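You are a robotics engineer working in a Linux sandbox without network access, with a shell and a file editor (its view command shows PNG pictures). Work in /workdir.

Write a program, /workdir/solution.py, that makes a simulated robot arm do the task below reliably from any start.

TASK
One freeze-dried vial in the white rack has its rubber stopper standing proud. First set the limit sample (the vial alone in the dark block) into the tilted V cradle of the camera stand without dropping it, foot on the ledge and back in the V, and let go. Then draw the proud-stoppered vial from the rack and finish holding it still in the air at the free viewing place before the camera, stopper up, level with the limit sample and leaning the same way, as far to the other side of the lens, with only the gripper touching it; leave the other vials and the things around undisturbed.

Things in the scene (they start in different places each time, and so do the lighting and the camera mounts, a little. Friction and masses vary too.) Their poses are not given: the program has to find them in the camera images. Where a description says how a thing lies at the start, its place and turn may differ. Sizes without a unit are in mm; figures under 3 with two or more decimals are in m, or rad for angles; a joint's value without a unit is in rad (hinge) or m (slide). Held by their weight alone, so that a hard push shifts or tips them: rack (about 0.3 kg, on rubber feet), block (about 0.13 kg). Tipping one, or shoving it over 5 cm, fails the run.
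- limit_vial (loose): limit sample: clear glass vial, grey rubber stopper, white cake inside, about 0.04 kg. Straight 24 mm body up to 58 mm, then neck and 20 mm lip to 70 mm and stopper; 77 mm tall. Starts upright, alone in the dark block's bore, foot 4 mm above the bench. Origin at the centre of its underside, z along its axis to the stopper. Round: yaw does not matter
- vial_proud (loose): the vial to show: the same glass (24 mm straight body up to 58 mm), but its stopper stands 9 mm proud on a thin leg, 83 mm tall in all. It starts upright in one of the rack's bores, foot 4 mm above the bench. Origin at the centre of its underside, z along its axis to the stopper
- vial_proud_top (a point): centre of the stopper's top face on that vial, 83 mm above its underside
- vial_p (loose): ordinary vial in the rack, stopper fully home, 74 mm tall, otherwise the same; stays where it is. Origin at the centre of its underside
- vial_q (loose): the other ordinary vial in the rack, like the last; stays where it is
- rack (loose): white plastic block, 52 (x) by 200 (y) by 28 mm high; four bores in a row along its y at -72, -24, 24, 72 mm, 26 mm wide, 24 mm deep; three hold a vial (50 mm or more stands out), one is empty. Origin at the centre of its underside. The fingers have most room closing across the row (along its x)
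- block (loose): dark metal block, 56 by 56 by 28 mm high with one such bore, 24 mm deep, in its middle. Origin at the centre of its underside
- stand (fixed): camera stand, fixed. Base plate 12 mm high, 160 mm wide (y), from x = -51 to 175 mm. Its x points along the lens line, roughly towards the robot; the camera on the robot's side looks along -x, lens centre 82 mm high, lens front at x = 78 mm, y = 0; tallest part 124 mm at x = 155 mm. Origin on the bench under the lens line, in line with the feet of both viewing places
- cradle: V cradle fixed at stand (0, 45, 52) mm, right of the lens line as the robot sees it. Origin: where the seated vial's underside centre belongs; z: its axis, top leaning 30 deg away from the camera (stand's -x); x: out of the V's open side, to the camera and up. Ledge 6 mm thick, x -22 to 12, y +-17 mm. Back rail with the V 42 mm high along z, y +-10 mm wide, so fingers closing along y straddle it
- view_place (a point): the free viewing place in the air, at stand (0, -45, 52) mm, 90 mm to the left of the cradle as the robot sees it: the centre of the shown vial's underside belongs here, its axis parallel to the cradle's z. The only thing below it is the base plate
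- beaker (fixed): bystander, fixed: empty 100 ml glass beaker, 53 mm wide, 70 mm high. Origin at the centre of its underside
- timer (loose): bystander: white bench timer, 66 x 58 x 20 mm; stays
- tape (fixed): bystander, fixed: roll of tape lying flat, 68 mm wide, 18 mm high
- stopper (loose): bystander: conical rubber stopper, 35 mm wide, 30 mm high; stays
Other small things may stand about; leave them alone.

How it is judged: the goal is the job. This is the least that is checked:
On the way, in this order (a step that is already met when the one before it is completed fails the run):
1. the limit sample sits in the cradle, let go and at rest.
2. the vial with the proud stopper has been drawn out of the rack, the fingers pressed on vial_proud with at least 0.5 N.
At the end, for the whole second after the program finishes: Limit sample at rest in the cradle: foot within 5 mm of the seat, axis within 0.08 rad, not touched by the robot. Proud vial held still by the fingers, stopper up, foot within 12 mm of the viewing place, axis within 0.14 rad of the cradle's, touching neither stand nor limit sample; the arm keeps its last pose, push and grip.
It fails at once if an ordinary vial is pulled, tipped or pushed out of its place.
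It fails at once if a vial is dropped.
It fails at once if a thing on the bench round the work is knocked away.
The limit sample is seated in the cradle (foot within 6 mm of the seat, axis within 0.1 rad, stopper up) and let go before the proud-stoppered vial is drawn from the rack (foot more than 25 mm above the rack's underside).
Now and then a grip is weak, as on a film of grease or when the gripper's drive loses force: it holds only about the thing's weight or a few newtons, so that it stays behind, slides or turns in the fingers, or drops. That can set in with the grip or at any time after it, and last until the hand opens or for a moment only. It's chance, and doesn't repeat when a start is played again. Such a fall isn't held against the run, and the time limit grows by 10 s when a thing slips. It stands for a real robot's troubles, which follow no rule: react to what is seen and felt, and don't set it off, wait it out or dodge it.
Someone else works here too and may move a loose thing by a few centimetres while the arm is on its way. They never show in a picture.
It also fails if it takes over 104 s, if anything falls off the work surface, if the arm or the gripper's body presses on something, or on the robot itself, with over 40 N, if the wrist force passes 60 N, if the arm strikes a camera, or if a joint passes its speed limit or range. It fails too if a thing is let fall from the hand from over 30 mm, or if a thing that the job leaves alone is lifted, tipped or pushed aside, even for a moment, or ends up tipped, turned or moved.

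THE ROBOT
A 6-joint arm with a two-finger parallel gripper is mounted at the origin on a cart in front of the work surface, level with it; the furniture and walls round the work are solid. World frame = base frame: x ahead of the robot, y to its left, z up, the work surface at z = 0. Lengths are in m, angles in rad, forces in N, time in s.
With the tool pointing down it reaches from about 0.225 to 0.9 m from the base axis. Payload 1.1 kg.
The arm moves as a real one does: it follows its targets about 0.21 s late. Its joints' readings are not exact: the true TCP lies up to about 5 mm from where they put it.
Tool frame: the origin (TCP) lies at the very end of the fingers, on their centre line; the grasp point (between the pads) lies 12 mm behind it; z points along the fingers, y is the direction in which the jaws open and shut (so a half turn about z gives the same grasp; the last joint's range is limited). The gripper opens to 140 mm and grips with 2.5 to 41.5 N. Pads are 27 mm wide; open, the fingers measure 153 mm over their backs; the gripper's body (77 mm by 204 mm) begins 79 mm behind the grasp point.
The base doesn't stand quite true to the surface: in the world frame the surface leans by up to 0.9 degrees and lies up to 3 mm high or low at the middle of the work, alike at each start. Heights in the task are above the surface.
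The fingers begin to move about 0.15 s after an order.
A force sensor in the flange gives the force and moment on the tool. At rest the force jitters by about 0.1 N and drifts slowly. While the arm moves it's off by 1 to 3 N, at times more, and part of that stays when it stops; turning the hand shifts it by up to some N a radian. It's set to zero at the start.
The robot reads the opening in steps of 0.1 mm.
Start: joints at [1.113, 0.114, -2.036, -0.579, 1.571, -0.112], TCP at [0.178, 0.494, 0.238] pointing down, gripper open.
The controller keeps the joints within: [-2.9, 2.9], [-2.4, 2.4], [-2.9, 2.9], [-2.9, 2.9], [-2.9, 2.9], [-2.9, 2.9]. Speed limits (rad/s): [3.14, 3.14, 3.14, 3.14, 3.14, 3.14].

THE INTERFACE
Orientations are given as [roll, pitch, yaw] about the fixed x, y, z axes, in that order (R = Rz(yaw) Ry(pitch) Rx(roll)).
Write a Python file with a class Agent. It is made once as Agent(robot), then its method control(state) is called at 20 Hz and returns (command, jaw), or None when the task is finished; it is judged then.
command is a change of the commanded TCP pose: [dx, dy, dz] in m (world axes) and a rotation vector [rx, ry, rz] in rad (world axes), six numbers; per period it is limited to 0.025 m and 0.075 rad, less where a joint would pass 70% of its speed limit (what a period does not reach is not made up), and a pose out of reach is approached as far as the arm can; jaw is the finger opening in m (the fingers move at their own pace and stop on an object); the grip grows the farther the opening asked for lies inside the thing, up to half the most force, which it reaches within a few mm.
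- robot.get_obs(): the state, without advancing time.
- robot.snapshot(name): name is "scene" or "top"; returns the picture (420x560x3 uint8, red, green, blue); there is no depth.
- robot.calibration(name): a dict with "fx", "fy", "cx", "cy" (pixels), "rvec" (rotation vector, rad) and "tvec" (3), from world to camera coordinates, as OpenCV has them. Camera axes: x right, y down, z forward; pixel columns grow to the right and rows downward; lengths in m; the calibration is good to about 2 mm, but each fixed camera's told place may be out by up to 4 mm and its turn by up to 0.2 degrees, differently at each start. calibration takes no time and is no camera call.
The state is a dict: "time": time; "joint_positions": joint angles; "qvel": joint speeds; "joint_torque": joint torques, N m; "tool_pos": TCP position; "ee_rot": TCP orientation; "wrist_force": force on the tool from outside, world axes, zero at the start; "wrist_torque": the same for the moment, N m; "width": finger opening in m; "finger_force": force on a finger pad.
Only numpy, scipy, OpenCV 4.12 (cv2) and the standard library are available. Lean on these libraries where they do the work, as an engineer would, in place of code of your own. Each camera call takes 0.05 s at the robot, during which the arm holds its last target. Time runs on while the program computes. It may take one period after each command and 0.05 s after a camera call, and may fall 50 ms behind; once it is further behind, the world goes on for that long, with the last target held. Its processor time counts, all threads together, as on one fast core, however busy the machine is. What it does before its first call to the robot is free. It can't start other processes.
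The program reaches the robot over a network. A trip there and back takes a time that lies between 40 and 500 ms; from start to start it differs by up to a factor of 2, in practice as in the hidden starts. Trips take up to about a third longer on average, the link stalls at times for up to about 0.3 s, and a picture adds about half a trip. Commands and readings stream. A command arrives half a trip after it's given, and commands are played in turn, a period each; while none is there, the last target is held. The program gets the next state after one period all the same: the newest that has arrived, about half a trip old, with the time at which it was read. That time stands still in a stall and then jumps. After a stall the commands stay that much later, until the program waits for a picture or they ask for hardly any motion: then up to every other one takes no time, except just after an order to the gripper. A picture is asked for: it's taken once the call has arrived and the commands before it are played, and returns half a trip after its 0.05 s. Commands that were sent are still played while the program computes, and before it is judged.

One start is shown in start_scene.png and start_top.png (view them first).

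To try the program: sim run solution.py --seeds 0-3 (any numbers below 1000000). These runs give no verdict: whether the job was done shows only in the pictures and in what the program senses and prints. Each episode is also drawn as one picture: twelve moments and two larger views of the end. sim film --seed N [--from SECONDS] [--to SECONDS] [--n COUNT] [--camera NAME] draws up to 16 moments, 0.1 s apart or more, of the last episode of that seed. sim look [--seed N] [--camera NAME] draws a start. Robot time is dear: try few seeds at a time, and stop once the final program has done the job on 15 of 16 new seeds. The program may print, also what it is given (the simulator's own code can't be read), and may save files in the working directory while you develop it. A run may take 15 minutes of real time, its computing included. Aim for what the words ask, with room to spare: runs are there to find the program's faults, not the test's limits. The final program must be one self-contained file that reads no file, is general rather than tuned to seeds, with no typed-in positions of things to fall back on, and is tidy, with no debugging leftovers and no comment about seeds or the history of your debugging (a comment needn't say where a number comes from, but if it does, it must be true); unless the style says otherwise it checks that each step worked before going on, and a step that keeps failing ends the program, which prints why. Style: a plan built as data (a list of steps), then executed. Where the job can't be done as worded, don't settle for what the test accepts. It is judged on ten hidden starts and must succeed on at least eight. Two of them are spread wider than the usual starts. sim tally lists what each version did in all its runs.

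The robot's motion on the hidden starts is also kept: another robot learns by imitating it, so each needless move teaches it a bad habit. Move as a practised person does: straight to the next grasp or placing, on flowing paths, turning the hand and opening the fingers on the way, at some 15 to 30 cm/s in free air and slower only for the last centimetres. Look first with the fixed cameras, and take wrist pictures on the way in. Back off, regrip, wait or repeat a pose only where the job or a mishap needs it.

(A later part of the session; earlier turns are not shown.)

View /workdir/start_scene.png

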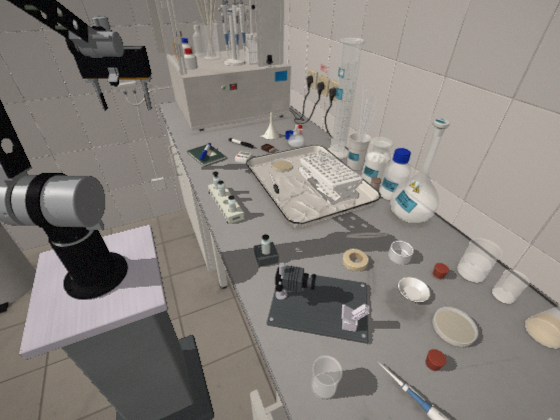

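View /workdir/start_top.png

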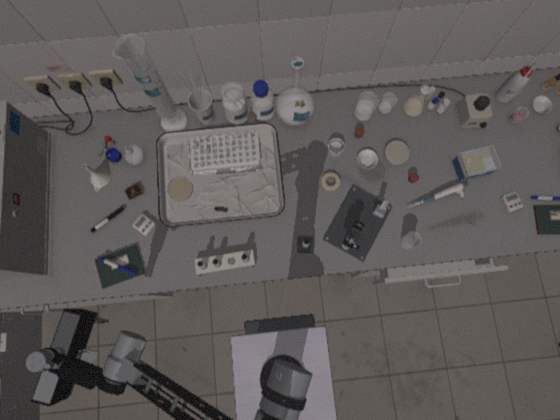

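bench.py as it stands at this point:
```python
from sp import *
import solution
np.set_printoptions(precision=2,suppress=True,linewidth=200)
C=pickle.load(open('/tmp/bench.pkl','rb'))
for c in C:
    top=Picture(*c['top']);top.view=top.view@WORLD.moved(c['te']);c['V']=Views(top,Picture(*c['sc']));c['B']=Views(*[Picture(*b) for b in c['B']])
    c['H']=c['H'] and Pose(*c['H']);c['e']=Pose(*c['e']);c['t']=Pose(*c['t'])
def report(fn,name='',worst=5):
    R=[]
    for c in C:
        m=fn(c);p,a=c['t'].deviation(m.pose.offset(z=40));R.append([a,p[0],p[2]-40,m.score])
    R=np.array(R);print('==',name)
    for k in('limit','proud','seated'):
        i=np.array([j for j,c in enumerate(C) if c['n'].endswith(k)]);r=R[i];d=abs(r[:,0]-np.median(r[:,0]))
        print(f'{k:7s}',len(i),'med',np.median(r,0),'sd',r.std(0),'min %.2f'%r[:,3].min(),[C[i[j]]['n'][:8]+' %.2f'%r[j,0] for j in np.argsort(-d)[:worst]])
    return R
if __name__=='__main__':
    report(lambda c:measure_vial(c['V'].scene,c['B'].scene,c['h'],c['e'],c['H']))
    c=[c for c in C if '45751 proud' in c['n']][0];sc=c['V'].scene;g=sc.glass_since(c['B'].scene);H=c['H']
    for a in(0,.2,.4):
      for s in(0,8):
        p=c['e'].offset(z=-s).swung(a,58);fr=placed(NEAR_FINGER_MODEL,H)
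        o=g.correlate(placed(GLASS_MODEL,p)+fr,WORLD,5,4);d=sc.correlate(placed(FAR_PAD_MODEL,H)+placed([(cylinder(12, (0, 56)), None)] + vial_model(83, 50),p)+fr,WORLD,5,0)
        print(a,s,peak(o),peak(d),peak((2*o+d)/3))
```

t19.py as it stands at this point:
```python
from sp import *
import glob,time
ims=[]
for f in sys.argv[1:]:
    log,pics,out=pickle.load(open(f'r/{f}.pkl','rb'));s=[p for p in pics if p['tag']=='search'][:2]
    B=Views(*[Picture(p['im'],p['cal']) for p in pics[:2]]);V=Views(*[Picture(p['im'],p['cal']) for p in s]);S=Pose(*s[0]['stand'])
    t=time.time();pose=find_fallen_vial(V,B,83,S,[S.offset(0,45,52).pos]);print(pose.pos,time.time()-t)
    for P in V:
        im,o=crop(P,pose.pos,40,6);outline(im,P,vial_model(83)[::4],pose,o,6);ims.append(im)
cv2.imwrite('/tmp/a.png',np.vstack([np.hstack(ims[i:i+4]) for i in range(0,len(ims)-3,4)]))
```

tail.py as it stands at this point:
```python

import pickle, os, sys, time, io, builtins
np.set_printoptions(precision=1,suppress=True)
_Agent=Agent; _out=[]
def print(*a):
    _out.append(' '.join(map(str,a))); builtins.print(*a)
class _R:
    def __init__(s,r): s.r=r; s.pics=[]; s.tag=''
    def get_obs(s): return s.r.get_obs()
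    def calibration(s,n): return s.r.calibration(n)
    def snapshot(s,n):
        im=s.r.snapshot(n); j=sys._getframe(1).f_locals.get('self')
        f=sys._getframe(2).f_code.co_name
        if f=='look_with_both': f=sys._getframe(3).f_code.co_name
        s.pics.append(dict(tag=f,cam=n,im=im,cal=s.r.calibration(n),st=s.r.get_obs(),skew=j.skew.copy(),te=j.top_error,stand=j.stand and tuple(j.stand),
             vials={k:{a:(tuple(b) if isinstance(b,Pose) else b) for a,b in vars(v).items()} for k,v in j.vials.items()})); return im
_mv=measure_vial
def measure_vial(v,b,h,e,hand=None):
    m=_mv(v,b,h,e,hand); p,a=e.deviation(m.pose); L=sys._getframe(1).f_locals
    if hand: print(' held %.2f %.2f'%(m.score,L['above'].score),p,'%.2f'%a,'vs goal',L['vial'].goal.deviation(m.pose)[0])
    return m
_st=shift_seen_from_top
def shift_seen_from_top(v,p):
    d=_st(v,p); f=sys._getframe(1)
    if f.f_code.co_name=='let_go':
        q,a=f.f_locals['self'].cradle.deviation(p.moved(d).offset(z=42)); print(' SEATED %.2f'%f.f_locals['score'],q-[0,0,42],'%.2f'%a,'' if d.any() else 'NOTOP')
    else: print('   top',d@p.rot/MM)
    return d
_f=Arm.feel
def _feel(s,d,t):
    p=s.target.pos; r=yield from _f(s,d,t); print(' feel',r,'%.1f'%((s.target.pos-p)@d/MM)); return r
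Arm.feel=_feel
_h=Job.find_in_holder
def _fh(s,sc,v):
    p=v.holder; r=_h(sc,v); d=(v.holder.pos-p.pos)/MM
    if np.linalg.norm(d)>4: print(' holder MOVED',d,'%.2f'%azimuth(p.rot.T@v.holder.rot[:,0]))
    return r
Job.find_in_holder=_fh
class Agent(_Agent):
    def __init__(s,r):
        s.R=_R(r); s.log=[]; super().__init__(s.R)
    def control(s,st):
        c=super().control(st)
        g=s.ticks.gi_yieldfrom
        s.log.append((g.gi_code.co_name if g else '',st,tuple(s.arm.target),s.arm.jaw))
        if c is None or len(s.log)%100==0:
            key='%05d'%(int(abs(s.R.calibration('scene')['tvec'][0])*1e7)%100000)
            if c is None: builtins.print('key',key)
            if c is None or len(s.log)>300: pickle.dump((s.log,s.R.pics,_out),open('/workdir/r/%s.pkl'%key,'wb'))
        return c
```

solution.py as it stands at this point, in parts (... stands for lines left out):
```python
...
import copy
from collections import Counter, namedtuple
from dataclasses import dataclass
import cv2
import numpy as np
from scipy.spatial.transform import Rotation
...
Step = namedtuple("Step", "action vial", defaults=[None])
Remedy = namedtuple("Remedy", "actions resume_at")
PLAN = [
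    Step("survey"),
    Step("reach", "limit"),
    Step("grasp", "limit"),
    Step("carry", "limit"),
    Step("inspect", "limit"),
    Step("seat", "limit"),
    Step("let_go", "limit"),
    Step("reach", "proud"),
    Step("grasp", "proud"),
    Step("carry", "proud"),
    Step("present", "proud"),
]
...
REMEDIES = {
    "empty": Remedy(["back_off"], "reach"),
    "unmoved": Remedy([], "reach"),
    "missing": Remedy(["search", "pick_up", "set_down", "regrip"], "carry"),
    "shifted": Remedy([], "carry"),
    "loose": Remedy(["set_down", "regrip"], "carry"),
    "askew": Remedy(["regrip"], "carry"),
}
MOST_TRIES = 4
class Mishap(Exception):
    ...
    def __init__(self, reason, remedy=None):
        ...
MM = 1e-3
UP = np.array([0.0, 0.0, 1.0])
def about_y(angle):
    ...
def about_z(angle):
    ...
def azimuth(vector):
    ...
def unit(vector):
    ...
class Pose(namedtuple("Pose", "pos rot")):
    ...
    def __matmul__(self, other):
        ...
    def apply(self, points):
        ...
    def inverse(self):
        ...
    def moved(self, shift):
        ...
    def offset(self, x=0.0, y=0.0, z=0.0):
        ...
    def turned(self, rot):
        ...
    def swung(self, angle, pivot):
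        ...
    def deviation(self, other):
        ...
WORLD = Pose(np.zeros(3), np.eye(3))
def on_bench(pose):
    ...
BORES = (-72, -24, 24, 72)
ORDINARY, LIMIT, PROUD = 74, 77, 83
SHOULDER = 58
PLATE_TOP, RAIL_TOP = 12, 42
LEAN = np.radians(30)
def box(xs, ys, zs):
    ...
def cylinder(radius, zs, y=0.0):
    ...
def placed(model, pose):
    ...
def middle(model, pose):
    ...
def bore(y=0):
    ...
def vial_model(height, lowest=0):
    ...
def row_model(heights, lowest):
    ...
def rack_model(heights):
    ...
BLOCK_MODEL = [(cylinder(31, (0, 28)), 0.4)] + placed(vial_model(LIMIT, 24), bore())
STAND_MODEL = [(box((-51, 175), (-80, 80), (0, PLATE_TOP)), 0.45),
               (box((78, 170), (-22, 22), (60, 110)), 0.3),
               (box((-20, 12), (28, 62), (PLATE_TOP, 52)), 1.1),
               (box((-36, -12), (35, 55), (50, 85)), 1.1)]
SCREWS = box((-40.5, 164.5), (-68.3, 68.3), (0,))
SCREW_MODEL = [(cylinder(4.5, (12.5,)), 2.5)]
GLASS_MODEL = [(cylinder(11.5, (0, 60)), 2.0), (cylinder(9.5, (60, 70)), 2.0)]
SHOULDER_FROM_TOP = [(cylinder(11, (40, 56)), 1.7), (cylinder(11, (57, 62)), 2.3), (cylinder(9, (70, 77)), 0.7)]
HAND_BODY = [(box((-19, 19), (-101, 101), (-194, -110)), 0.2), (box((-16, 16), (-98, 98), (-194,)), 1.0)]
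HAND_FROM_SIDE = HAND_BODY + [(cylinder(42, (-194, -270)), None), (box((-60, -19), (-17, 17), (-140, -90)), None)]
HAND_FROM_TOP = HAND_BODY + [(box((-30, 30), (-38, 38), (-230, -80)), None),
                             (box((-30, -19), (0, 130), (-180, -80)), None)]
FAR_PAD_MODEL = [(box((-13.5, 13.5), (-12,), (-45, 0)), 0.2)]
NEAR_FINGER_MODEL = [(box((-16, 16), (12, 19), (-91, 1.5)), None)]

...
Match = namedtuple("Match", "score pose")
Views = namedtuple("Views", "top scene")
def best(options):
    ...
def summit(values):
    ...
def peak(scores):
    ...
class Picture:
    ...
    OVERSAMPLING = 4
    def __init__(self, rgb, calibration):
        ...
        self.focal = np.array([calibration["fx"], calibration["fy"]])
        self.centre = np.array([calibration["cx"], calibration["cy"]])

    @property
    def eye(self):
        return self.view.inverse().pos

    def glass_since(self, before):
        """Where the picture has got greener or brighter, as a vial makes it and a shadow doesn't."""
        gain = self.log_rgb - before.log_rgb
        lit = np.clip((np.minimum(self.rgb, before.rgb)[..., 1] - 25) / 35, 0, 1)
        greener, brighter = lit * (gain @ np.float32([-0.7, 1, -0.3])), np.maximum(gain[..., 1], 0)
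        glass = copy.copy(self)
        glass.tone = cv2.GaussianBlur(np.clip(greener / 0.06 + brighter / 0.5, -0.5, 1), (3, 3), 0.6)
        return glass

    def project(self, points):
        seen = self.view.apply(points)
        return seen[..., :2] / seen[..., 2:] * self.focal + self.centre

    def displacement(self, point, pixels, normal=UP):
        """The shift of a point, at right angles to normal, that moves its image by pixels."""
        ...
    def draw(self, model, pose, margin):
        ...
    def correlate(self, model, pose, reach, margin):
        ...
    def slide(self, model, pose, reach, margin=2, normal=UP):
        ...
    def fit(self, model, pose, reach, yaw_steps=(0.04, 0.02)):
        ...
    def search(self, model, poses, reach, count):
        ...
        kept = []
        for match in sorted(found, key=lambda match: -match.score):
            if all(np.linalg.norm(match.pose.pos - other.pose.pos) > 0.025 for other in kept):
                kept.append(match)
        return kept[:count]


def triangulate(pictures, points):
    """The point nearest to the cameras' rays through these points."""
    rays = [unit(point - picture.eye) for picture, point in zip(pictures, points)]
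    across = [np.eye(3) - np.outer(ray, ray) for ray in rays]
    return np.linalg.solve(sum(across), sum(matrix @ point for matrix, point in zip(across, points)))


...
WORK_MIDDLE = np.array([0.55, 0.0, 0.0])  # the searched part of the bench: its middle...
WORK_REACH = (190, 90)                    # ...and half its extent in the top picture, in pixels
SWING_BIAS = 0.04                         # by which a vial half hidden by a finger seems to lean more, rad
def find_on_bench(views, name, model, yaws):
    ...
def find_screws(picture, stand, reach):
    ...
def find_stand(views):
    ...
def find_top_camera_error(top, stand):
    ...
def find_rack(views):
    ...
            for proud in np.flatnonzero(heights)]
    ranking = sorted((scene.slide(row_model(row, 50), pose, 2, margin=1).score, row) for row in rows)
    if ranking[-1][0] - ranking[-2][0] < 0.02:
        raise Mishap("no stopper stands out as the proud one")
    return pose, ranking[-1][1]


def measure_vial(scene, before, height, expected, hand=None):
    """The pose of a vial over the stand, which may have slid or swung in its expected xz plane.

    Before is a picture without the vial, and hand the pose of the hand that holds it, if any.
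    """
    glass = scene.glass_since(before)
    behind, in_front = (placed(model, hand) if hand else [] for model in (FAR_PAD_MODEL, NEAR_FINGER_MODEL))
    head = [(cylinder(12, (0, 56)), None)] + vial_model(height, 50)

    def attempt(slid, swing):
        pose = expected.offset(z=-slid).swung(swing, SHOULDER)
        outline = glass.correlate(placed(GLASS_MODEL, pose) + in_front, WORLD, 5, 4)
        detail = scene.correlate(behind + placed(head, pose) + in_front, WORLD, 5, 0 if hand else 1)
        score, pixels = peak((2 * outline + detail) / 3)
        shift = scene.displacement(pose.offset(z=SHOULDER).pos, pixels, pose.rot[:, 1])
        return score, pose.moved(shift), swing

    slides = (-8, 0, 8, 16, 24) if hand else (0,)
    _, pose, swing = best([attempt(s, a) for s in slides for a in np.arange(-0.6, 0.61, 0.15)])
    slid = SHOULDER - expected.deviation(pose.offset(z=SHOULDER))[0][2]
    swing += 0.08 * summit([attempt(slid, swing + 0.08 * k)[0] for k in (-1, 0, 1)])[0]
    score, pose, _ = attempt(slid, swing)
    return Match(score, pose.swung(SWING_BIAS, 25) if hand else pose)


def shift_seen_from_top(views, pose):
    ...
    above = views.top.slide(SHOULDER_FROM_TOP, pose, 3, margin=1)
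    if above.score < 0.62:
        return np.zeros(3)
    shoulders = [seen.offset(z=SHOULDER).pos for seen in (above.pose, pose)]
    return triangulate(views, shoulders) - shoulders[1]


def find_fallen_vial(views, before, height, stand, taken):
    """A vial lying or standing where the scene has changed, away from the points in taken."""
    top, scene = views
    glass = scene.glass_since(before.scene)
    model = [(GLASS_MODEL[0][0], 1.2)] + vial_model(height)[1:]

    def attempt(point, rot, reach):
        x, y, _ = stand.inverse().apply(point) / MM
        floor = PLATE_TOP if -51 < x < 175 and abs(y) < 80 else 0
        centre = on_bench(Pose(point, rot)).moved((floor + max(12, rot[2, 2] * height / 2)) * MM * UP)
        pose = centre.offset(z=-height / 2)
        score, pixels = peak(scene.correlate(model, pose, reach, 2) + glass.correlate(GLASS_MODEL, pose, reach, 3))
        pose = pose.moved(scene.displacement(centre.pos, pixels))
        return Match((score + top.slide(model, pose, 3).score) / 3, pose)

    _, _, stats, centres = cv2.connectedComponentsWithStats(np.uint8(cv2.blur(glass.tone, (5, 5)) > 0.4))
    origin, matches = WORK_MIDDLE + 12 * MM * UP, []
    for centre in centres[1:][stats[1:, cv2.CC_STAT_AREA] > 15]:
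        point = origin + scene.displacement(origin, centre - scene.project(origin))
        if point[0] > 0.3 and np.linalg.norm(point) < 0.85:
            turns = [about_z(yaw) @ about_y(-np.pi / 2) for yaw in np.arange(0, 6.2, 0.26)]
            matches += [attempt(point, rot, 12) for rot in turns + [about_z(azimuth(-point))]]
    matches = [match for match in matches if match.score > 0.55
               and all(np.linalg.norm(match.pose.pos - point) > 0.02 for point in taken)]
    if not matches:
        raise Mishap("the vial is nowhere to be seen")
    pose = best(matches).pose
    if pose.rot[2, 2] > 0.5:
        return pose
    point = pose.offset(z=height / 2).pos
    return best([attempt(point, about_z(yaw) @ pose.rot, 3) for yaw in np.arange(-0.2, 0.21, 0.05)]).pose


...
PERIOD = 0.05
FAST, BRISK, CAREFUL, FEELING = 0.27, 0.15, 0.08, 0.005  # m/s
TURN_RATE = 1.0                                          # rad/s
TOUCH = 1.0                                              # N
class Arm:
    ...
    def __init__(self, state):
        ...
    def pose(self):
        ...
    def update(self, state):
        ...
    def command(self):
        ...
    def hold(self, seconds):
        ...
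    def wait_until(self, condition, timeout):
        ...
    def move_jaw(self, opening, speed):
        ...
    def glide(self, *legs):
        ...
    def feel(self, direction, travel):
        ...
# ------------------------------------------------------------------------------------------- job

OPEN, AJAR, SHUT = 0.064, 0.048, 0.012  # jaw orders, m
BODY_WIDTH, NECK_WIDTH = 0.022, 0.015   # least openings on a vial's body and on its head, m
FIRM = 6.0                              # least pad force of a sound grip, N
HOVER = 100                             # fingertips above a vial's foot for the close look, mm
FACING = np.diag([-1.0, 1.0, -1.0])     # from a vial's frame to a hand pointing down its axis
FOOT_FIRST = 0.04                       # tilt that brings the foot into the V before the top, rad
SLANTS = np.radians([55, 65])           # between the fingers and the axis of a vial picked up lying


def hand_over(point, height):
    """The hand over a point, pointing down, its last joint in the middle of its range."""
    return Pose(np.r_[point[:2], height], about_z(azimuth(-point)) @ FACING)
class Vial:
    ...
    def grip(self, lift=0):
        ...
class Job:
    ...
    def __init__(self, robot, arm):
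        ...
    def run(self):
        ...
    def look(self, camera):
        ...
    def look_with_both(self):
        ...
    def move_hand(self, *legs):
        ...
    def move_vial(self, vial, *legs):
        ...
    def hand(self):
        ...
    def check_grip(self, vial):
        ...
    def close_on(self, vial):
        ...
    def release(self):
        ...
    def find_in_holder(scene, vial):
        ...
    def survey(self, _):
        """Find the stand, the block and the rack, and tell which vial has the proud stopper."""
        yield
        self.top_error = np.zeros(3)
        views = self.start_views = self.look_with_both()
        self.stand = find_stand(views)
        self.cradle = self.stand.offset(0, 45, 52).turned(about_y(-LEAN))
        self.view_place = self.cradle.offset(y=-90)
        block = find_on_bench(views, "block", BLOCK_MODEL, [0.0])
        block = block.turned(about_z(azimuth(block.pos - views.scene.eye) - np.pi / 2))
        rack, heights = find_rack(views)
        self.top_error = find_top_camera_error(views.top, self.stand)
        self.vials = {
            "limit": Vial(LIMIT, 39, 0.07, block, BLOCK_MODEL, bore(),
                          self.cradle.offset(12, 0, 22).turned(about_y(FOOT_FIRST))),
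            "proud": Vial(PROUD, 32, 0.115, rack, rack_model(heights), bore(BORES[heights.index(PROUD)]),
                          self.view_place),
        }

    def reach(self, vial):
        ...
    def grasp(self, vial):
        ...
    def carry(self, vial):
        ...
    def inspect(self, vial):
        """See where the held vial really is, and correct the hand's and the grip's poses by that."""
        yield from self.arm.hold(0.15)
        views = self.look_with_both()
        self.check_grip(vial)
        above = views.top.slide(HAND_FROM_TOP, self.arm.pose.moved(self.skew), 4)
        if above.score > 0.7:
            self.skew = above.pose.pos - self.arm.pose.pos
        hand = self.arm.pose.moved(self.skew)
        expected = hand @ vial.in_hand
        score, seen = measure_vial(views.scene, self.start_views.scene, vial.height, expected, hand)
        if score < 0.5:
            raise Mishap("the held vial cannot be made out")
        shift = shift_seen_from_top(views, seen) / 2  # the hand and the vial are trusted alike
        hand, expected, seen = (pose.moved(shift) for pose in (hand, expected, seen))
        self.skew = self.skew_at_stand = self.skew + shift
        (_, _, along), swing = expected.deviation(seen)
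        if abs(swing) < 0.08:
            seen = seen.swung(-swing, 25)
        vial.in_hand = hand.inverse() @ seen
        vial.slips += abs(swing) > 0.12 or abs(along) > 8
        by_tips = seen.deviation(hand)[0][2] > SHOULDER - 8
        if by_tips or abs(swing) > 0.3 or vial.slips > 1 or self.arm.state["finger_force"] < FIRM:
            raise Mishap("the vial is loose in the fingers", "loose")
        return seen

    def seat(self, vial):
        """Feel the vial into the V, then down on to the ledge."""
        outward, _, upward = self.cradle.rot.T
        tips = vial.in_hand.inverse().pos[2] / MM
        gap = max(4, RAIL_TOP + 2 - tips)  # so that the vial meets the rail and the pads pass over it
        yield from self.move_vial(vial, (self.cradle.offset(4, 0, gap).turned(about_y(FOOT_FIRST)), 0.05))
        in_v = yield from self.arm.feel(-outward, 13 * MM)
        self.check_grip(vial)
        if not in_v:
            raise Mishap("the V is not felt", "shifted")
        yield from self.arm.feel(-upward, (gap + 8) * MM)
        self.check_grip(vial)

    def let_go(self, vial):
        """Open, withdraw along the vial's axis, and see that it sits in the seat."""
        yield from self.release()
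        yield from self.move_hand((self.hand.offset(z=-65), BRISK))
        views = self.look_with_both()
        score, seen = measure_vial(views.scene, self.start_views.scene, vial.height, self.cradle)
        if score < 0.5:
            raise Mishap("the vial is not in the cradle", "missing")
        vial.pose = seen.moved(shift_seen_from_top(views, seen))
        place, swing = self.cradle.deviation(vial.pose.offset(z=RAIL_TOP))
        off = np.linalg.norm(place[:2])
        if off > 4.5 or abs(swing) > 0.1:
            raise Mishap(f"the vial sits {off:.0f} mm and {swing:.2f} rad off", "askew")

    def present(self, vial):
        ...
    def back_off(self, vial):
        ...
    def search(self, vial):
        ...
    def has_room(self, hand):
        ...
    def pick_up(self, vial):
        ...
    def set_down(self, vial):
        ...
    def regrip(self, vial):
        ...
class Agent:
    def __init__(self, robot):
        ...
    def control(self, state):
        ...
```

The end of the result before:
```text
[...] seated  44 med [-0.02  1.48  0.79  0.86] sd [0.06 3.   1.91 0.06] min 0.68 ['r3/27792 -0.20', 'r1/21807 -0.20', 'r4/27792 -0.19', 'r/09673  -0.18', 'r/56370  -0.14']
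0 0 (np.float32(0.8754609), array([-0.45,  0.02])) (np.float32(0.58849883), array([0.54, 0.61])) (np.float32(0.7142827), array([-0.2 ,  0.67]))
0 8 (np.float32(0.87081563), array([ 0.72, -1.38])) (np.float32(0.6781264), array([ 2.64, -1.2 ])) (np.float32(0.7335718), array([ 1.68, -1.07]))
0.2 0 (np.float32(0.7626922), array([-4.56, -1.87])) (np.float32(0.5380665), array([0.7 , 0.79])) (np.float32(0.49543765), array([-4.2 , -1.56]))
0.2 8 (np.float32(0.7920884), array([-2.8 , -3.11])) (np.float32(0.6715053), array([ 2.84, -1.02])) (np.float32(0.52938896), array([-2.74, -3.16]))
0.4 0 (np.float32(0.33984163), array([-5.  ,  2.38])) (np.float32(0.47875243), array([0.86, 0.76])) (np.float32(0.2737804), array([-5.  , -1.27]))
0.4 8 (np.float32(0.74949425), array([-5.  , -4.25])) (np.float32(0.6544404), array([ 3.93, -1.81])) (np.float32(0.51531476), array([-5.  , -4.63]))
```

```bash
cd /workdir; cat > b2.py <<'E'
from bench import *
import copy,time
def layers(sc,B):
    gain=sc.log_rgb-B.log_rgb;lit=np.clip((np.minimum(sc.rgb,B.rgb)[...,1]-25)/35,0,1)
    g=lit*(gain@np.float32([-.7,1,-.3]));b=np.maximum(gain[...,1],0);out=[]
    for t in(np.clip(g,-.05,.12),np.clip(g/.06+b/.5,-.5,1),np.clip(g/.08+b/1.5,-.5,1.2)):
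        q=copy.copy(sc);q.tone=cv2.GaussianBlur(t,(3,3),.6);out.append(q)
    return out
SW=np.arange(-.6,.61,.075)
def volumes(c):
    top,sc=c['V'];H=c['H'];e=c['e'];h=c['h'];L=layers(sc,c['B'].scene)
    pad,fin=(placed(m,H) if H else [] for m in(FAR_PAD_MODEL,NEAR_FINGER_MODEL))
    X,Z=np.arange(-14,14.1,1),np.arange(-28,10.1,1)
    Y=[0] if H else np.arange(-8,8.1,1)
    G=np.stack(np.meshgrid(X,Y,Z,indexing='ij'),-1).reshape(-1,3)
    head=[(cylinder(12,(0,56)),None)]+vial_model(h,50)
    tm=[(cylinder(10.5,(0,56)),1.8),(cylinder(11,(57,62)),2.3),(cylinder(9,(70,h)),.7)]
    th=[(cylinder(11,(40,56)),1.7),(cylinder(11,(57,62)),2.3),(cylinder(9,(70,h)),.7)]
    out=np.zeros((6,len(SW),len(G)),np.float32)
    for s in((6,-3,-12,-21) if H else (0,)):
        sel=np.flatnonzero(abs(G[:,2]-s)<=4.5 if s!=-21 else G[:,2]<-16) if H else np.arange(len(G))
        base=e.offset(z=s);sh=base.offset(z=58).pos;pts=e.apply((G[sel]+[0,0,58])*MM)
        uv={id(P.view):(P.project(pts)-P.project(sh)).astype(np.float32)[None] for P in(top,sc)}
        for i,a in enumerate(SW):
            p=base.swung(a,58);r=9 if H else 16
            cues=[(l,placed(GLASS_MODEL,p)+fin,4) for l in L]+[(sc,pad+placed(head,p)+fin,0 if H else 1),(top,placed(tm,p),2),(top,placed(th,p),1)]
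            for k,(P,m,mg) in enumerate(cues):
                out[k,i,sel]=cv2.remap(P.correlate(m,WORLD,r,mg),uv[id(P.view)]+r,None,cv2.INTER_CUBIC)[0]
    c['vol']=out;c['G']=G
for c in C: volumes(c)
def mk(w):
    w=np.array(w,np.float32)/sum(w)
    def fn(c):
        S=np.tensordot(w,c['vol'],1);pr=S.max(1);i=int(np.clip(pr.argmax(),1,len(SW)-2));a=SW[i]+.075*summit(pr[i-1:i+2])[0];g=c['G'][S[i].argmax()]
        return Match(pr.max(),c['e'].offset(*g).swung(a,58))
    return fn
for w in((1,0,0,0,0,0),(0,1,0,0,0,0),(0,0,0,0,1,0),(2,0,0,1,0,1),(2,0,0,0,0,1),(2,0,0,0,1,0),(2,0,0,1,1,0),(0,0,2,1,1,0),(0,0,2,0,1,0),(1,1,0,0,1,0),(1,1,0,1,1,0),(1,1,0,1,0,1),(1,0,0,0,1,0),(2,0,0,1,1,1)): report(mk(w),str(w),4)
E
python3 b2.py
```

```text
== (1, 0, 0, 0, 0, 0)
limit   46 med [ 0.01 -0.55  0.    0.9 ] sd [0.06 1.73 3.61 0.11] min 0.45 ['r/30243  0.35', 'r/19681  0.15', 'r/56370  -0.07', 'r3/80390 -0.06']
proud   37 med [ 0.03 -0.39 -0.97  0.93] sd [0.04 2.93 2.4  0.05] min 0.77 ['r3/85141 -0.15', 'r4/80390 -0.05', 'r5/60760 0.10', 'r3/80390 -0.03']
seated  44 med [ 0.02 -0.8  -0.99  0.87] sd [0.03 6.19 5.69 0.09] min 0.61 ['r/09673  -0.08', 'r4/27792 -0.07', 'r3/40437 -0.04', 'r5/60760 -0.02']
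== (0, 1, 0, 0, 0, 0)
limit   46 med [-0.02 -0.8  -0.99  0.91] sd [0.03 1.78 2.43 0.05] min 0.74 ['r2/57457 0.06', 'r5/64060 0.05', 'r1/21807 -0.10', 'r/30243  -0.10']
proud   37 med [ 0.01 -0.43 -2.    0.91] sd [0.06 3.17 2.35 0.07] min 0.64 ['r5/60760 0.31', 'r3/85141 -0.16', 'r1/14687 0.08', 'r/54931  -0.03']
seated  44 med [ 0.03 -0.33 -1.98  0.84] sd [0.12 6.19 6.15 0.09] min 0.56 ['r4/27792 -0.43', 'r3/27792 -0.42', 'r1/21807 -0.29', 'r/56370  -0.21']
== (0, 0, 0, 0, 1, 0)
limit   46 med [-0.06  6.27  7.03  0.8 ] sd [0.29 8.66 4.38 0.06] min 0.68 ['r4/72245 -0.60', 'r/56370  -0.60', 'r3/04755 -0.60', 'r4/04755 -0.60']
proud   37 med [-0.05  2.93  1.04  0.88] sd [0.03 5.94 5.39 0.04] min 0.79 ['r3/40437 0.01', 'r/30243  0.01', 'r/58566  -0.10', 'r5/24215 -0.01']
seated  44 med [-0.13 -6.15 -0.86  0.73] sd [0.34 9.16 7.3  0.08] min 0.58 ['r3/04755 0.60', 'r3/27792 0.60', 'r1/88404 0.60', 'r4/04755 0.60']
== (2, 0, 0, 1, 0, 1)
limit   46 med [-0.03 -1.52 -0.48  0.87] sd [0.02 1.49 1.12 0.07] min 0.53 ['r/19681  0.06', 'r4/80390 0.02', 'r2/51326 0.02', 'r/30243  -0.08']
proud   37 med [-0.03 -1.02  0.    0.87] sd [0.03 2.41 1.87 0.04] min 0.78 ['r4/80390 -0.11', 'r3/80390 -0.09', 'r/45751  -0.08', 'r1/14687 0.02']
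seated  44 med [-0.01  1.05  1.    0.87] sd [0.02 1.11 0.82 0.05] min 0.74 ['r/09673  -0.12', 'r1/21807 -0.08', 'r3/80390 0.03', 'r4/27792 -0.04']
== (2, 0, 0, 0, 0, 1)
limit   46 med [-0.01 -0.98  0.02  0.87] sd [0.06 1.8  2.12 0.08] min 0.53 ['r/30243  0.32', 'r4/80390 0.08', 'r/19681  0.08', 'r2/51326 0.04']
proud   37 med [-0.01 -0.26  0.    0.89] sd [0.03 3.17 2.29 0.04] min 0.79 ['r3/85141 -0.13', 'r5/60760 -0.06', 'r1/88404 0.04', 'r4/85141 -0.05']
seated  44 med [-0.    1.04  0.    0.85] sd [0.02 1.2  1.5  0.07] min 0.68 ['r/09673  -0.09', 'r5/24215 0.04', 'r3/85141 -0.03', 'r4/27792 -0.03']
== (2, 0, 0, 0, 1, 0)
limit   46 med [-0.   -0.8   0.01  0.83] sd [0.06 1.67 2.31 0.09] min 0.52 ['r/30243  0.33', 'r4/80390 0.13', 'r/19681  0.09', 'r/56370  -0.05']
proud   37 med [ 0.   -0.37  0.    0.89] sd [0.03 3.04 2.14 0.04] min 0.78 ['r3/85141 -0.13', 'r4/80390 -0.06', 'r1/88404 0.04', 'r4/85141 -0.04']
seated  44 med [-0.    1.85  0.    0.8 ] sd [0.03 1.81 1.75 0.08] min 0.59 ['r1/21807 -0.15', 'r/09673  -0.09', 'r4/27792 -0.05', 'r5/08358 -0.05']
== (2, 0, 0, 1, 1, 0)
limit   46 med [-0.03 -1.54  0.    0.84] sd [0.04 1.61 1.16 0.08] min 0.52 ['r/30243  0.21', 'r/19681  0.07', 'r2/51326 0.02', 'r4/80390 0.01']
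proud   37 med [-0.03 -0.92 -0.89  0.87] sd [0.03 2.44 1.86 0.04] min 0.77 ['r4/80390 -0.12', 'r3/80390 -0.11', 'r1/14687 0.03', 'r/45751  -0.08']
seated  44 med [-0.01  2.02  1.    0.83] sd [0.03 1.86 1.47 0.06] min 0.67 ['r1/21807 -0.12', 'r/09673  -0.12', 'r4/27792 -0.06', 'r5/60760 -0.05']
== (0, 0, 2, 1, 1, 0)
limit   46 med [-0.04 -1.51 -0.94  0.87] sd [0.02 1.2  1.21 0.04] min 0.74 ['r/19681  0.04', 'r/30243  -0.09', 'r/45751  -0.08', 'r2/51326 -0.01']
proud   37 med [-0.03 -0.88 -0.99  0.87] sd [0.03 2.44 1.9  0.03] min 0.80 ['r1/14687 0.02', 'r/45751  -0.08', 'r3/80390 -0.08', 'r/74628  -0.08']
seated  44 med [-0.02  2.18  1.    0.82] sd [0.04 1.95 1.3  0.05] min 0.68 ['r/09673  -0.16', 'r1/21807 -0.15', 'r4/27792 -0.15', 'r3/27792 -0.12']
== (0, 0, 2, 0, 1, 0)
limit   46 med [-0.02 -0.86  0.    0.86] sd [0.02 1.71 1.46 0.05] min 0.68 ['r/19681  0.06', 'r2/04955 -0.07', 'r/30243  -0.06', 'r2/51326 0.02']
proud   37 med [-0.01 -0.48 -1.    0.89] sd [0.03 3.15 2.31 0.04] min 0.77 ['r3/85141 -0.13', 'r1/88404 0.03', 'r1/14687 0.03', 'r1/35422 0.03']
seated  44 med [-0.01  2.32  1.    0.79] sd [0.05 2.08 1.68 0.06] min 0.60 ['r3/27792 -0.20', 'r4/27792 -0.20', 'r1/21807 -0.18', 'r/56370  -0.09']
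== (1, 1, 0, 0, 1, 0)
limit   46 med [-0.02 -0.93  0.    0.84] sd [0.02 1.71 1.42 0.07] min 0.61 ['r/19681  0.07', 'r/30243  -0.06', 'r/56370  -0.05', 'r2/51326 0.02']
proud   37 med [-0.01 -0.38 -1.    0.89] sd [0.03 3.06 2.28 0.04] min 0.73 ['r3/85141 -0.13', 'r1/14687 0.03', 'r4/80390 -0.04', 'r1/35422 0.02']
seated  44 med [-0.01  2.22  0.    0.78] sd [0.05 2.12 1.8  0.07] min 0.59 ['r3/27792 -0.21', 'r4/27792 -0.20', 'r1/21807 -0.18', 'r/56370  -0.11']
== (1, 1, 0, 1, 1, 0)
limit   46 med [-0.04 -1.47 -0.94  0.85] sd [0.02 1.28 1.15 0.05] min 0.68 ['r/19681  0.05', 'r/30243  -0.09', 'r2/51326 -0.00', 'r/45751  -0.08']
proud   37 med [-0.03 -0.8  -0.99  0.87] sd [0.03 2.46 1.85 0.04] min 0.77 ['r1/14687 0.03', 'r/45751  -0.09', 'r3/80390 -0.09', 'r4/80390 -0.09']
seated  44 med [-0.02  2.17  1.    0.81] sd [0.04 2.05 1.41 0.05] min 0.68 ['r4/27792 -0.15', 'r1/21807 -0.15', 'r/09673  -0.15', 'r3/27792 -0.13']
== (1, 1, 0, 1, 0, 1)
limit   46 med [-0.05 -1.45 -0.98  0.88] sd [0.02 1.31 1.2  0.04] min 0.70 ['r/19681  0.04', 'r/30243  -0.09', 'r2/51326 -0.00', 'r1/21807 -0.08']
proud   37 med [-0.03 -0.91 -0.98  0.87] sd [0.03 2.43 1.86 0.04] min 0.78 ['r/45751  -0.09', 'r1/14687 0.02', 'r/74628  -0.07', 'r4/04755 -0.07']
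seated  44 med [-0.01  1.17  1.    0.86] sd [0.04 1.47 0.79 0.04] min 0.75 ['r/09673  -0.14', 'r1/21807 -0.13', 'r4/27792 -0.13', 'r3/27792 -0.08']
== (1, 0, 0, 0, 1, 0)
limit   46 med [-0.01 -0.7   1.    0.8 ] sd [0.06 1.66 2.27 0.08] min 0.55 ['r/30243  0.30', 'r4/80390 0.15', 'r/19681  0.09', 'r4/72245 0.05']
proud   37 med [-0.01 -0.19  0.    0.88] sd [0.03 3.19 2.27 0.04] min 0.77 ['r3/85141 -0.12', 'r5/60760 -0.08', 'r4/80390 -0.06', 'r4/85141 -0.05']
seated  44 med [-0.03  2.1   0.03  0.77] sd [0.04 2.01 1.76 0.08] min 0.47 ['r1/21807 -0.16', 'r4/27792 -0.12', 'r/09673  -0.10', 'r3/80390 -0.09']
== (2, 0, 0, 1, 1, 1)
limit   46 med [-0.03 -1.52  0.    0.84] sd [0.04 1.65 1.12 0.07] min 0.57 ['r/30243  0.20', 'r/19681  0.06', 'r4/80390 0.02', 'r2/51326 0.01']
proud   37 med [-0.04 -0.95  0.    0.87] sd [0.03 2.42 1.55 0.04] min 0.75 ['r4/80390 -0.11', 'r3/80390 -0.09', 'r/45751  -0.08', 'r1/14687 0.00']
seated  44 med [-0.01  1.34  1.    0.82] sd [0.03 1.57 1.06 0.05] min 0.66 ['r1/21807 -0.12', 'r/09673  -0.12', 'r4/27792 -0.08', 'r/56370  -0.05']
```

```bash
cd /workdir; python3 - <<'E'
s=open('solution.py').read()
def rep(a,b):
    global s
    assert s.count(a)==1,a
    s=s.replace(a,b)
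a=s.index('    def glass_since');b=s.index('    def project')
s=s[:a]+'''    def glass_since(self, before, brightness_weight):
        """Where the picture has got greener or brighter, as a vial makes it and a shadow doesn't."""
        gain = self.log_rgb - before.log_rgb
        lit = np.clip((np.minimum(self.rgb, before.rgb)[..., 1] - 25) / 35, 0, 1)
        greener, brighter = lit * (gain @ np.float32([-0.7, 1, -0.3])), np.maximum(gain[..., 1], 0)
        glass = copy.copy(self)
        glass.tone = cv2.GaussianBlur(np.clip(12 * greener + brightness_weight * brighter, -0.5, 1.2), (3, 3), 0.6)
        return glass

'''+s[b:]
a=s.index('def triangulate');b=s.index('# ------',a)
s=s[:a]+s[b:]
a=s.index('def measure_vial');b=s.index('def find_fallen_vial')
s=s[:a]+'''def measure_vial(views, before, height, expected, hand=None):
    """The pose of a vial over the stand, which may have shifted, slid down or swung about its y.

    Before is a view without the vial, and hand the pose of the hand that holds it, if any. Its
    outline and head from the side and its shoulder from above are scored on one grid of poses.
    """
    top, scene = views
    glass = scene.glass_since(before.scene, 0.7 if hand else 0.0)  # the cradle is as bright as a vial
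    behind, in_front = (placed(model, hand) if hand else [] for model in (FAR_PAD_MODEL, NEAR_FINGER_MODEL))
    head = [(cylinder(12, (0, 56)), None)] + vial_model(height, 50)
    shoulder = [(cylinder(11, (40, 56)), 1.7), (cylinder(11, (57, 62)), 2.3), (cylinder(9, (70, height)), 0.7)]
    shifts = box(np.arange(-14, 15), np.arange(-8, 9), np.arange(-4, 5))
    off_centre = 0.003 * (shifts[:, 1] / MM) ** 2 if hand else 0  # the fingers centre a held vial
    swings, reach = np.arange(-0.6, 0.61, 0.1), 14

    def attempt(slid, swing):
        unswung = expected.offset(z=-slid)
        pose, anchor = unswung.swung(swing, SHOULDER), unswung.offset(z=SHOULDER)
        cues = [(0.5, glass, placed(GLASS_MODEL, pose) + in_front, 4),
                (0.25, scene, behind + placed(head, pose) + in_front, 0 if hand else 1),
                (0.25, top, placed(shoulder, pose), 1)]
        scores = -off_centre
        for weight, picture, model, margin in cues:
            pixels = np.float32(picture.project(anchor.apply(shifts)) - picture.project(anchor.pos) + reach)
            correlation = picture.correlate(model, WORLD, reach, margin)
            scores = scores + weight * cv2.remap(correlation, pixels[None], None, cv2.INTER_CUBIC)[0]
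        return Match(scores.max(), pose.moved(expected.rot @ shifts[scores.argmax()]))

    slides = (-6, 3, 12, 21) if hand else (0,)
    table = np.array([[attempt(slid, swing).score for slid in slides] for swing in swings])
    k = table.max(1)[1:-1].argmax() + 1
    swing = swings[k] + 0.1 * summit(table.max(1)[k - 1:k + 2])[0]
    score, pose = best([attempt(slid, swing) for slid in slides])
    return Match(score, pose.swung(SWING_BIAS, 25) if hand else pose)


'''+s[b:]
a=s.index('SHOULDER_FROM_TOP = ');b=s.index('HAND_BODY = [')
s=s[:a]+s[b:]
rep('scene.glass_since(before.scene)','scene.glass_since(before.scene, 2.0)')
a=s.index('        hand = self.arm.pose.moved(self.skew)\n');b=s.index('        vial.slips +=')
s=s[:a]+'''        hand = self.arm.pose.moved(self.skew)
        expected = hand @ vial.in_hand
        score, seen = measure_vial(views, self.start_views, vial.height, expected, hand)
        if score < 0.5:
            raise Mishap("the held vial cannot be made out")
        (_, aside, along), swing = expected.deviation(seen)
        if abs(swing) < 0.08:
            seen = seen.swung(-swing, 25)
        self.skew = self.skew_at_stand = self.skew + aside * MM * expected.rot[:, 1]
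        hand = self.arm.pose.moved(self.skew)
        vial.in_hand = hand.inverse() @ seen
'''+s[b:]
rep('''        views = self.look_with_both()
        score, seen = measure_vial(views.scene, self.start_views.scene, vial.height, self.cradle)
''','''        score, vial.pose = measure_vial(self.look_with_both(), self.start_views, vial.height, self.cradle)
''')
rep('''        vial.pose = seen.moved(shift_seen_from_top(views, seen))
''','')
rep('abs(swing) > 0.1:','abs(swing) > 0.08:')
rep('FOOT_FIRST = 0.04','FOOT_FIRST = 0.06')
a=s.index('        in_v = yield');b=s.index('    def let_go')
s=s[:a]+'''        in_v = yield from self.arm.feel(-outward, 8 * MM)
        on_ledge = yield from self.arm.feel(-upward, (gap + 7) * MM)
        self.check_grip(vial)
        if not (in_v or on_ledge):
            raise Mishap("the cradle is not felt", "shifted")

'''+s[b:]
rep('"""Feel the vial into the V, then down on to the ledge."""','"""Feel the vial into the V and down on to the ledge; not far, as a weak grip gives way unfelt."""')
open('solution.py','w').write(s)
s=open('tail.py').read()
a=s.index('_mv=');b=s.index('_f=Arm')
s=s[:a]+'''_mv=measure_vial
def measure_vial(v,b,h,e,hand=None):
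    m=_mv(v,b,h,e,hand); p,a=e.deviation(m.pose); L=sys._getframe(1).f_locals
    if hand: print(' held %.2f %.2f'%(m.score,L['above'].score),p,'%.2f'%a,'vs goal',L['vial'].goal.deviation(m.pose)[0],'F%.0f'%L['self'].arm.state['finger_force'])
    else: print(' SEATED %.2f'%m.score,p,'%.2f'%a)
    return m
'''+s[b:]
open('tail.py','w').write(s)
E
cat > b3.py <<'E'
from bench import *
import time
t=time.time();R=report(lambda c:measure_vial(c['V'],c['B'],c['h'],c['e'],c['H']));print((time.time()-t)/len(C))
for c,r in zip(C,R):
    if 'r2' in c['n'] or '*' in c['n']: print(c['n'],r)
E
python3 b3.py; python3 t19.py 45751 45751 >/dev/null; cp r5/45091.pkl r5/15196.pkl r5/08358.pkl r5/34768.pkl r/;  python3 t19.py 45091 15196 08358 45751
```

View /tmp/a.png

```text
== 
limit   46 med [-0.01 -0.66 -0.95  0.91] sd [0.02 1.35 1.14 0.03] min 0.79 ['r/19681  0.07', 'r/30243  -0.06', 'r2/51326 0.03', 'r1/21807 -0.05', 'r/45751  -0.05']
proud   37 med [ 0.   -0.07 -0.97  0.88] sd [0.02 2.58 1.61 0.03] min 0.80 ['r/45751  -0.05', 'r1/14687 0.05', 'r1/35422 0.05', 'r4/04755 -0.04', 'r/74628  -0.03']
seated  44 med [-0.01  1.09  1.    0.87] sd [0.02 1.17 0.91 0.05] min 0.74 ['r/09673  -0.11', 'r1/21807 -0.07', 'r4/27792 -0.05', 'r3/80390 0.03', 'r5/60760 -0.04']
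0.2023051483290536
r2/04955 limit [-0.01 -1.82 -1.15  0.89]
r2/04955 limit [-0.03 -2.44 -0.87  0.91]
r2/27588 limit [-0.01  0.02 -1.65  0.89]
r2/27588 limit [-0.01 -0.9  -1.4   0.92]
r2/51326 limit [ 0.03 -2.65 -1.2   0.91]
r2/51326 limit [ 0.01 -1.3  -1.43  0.92]
r2/53541 limit [ 0.01 -1.15 -0.46  0.81]
r2/53541 limit [ 0.01 -1.64 -1.76  0.82]
r2/57457 limit [ 0.03 -1.22 -3.63  0.81]
r2/57457 limit [-0.01 -0.48 -1.36  0.79]
r5/08199 limit* [0.   0.3  0.02 0.92]
r5/08199 proud* [-0.02 -1.4  -1.95  0.89]
r5/08358 proud* [ 0.06 -1.76  0.98  0.88]
r5/15196 limit* [ 0.02 -3.99  1.01  0.86]
r5/15196 proud* [ 0.01 -2.86  1.01  0.87]
r5/24215 limit* [ 0.04 -2.35  0.99  0.88]
r5/26500 limit* [ 0.02 -4.1  -7.    0.92]
r5/26500 proud* [ 0.03 -3.3  -8.01  0.9 ]
r5/34768 limit* [ 0.02 -4.02 -1.    0.89]
r5/45091 limit* [  0.08  -3.11 -11.02   0.88]
r5/64060 proud* [ 0.07 -2.99  0.98  0.86]
r5/72641 limit* [  0.08  -6.15 -18.02   0.87]
r5/72641 proud* [ 0.01 -1.79 -1.98  0.87]
[0.52336128 0.0412962  0.01100523] 0.3850088119506836
[ 0.49373127 -0.17807431  0.0125352 ] 0.21263551712036133
[ 0.5090576  -0.09661     0.01196623] 0.48184657096862793
[ 0.62282555 -0.25196432  0.01304626] 0.47813916206359863
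```

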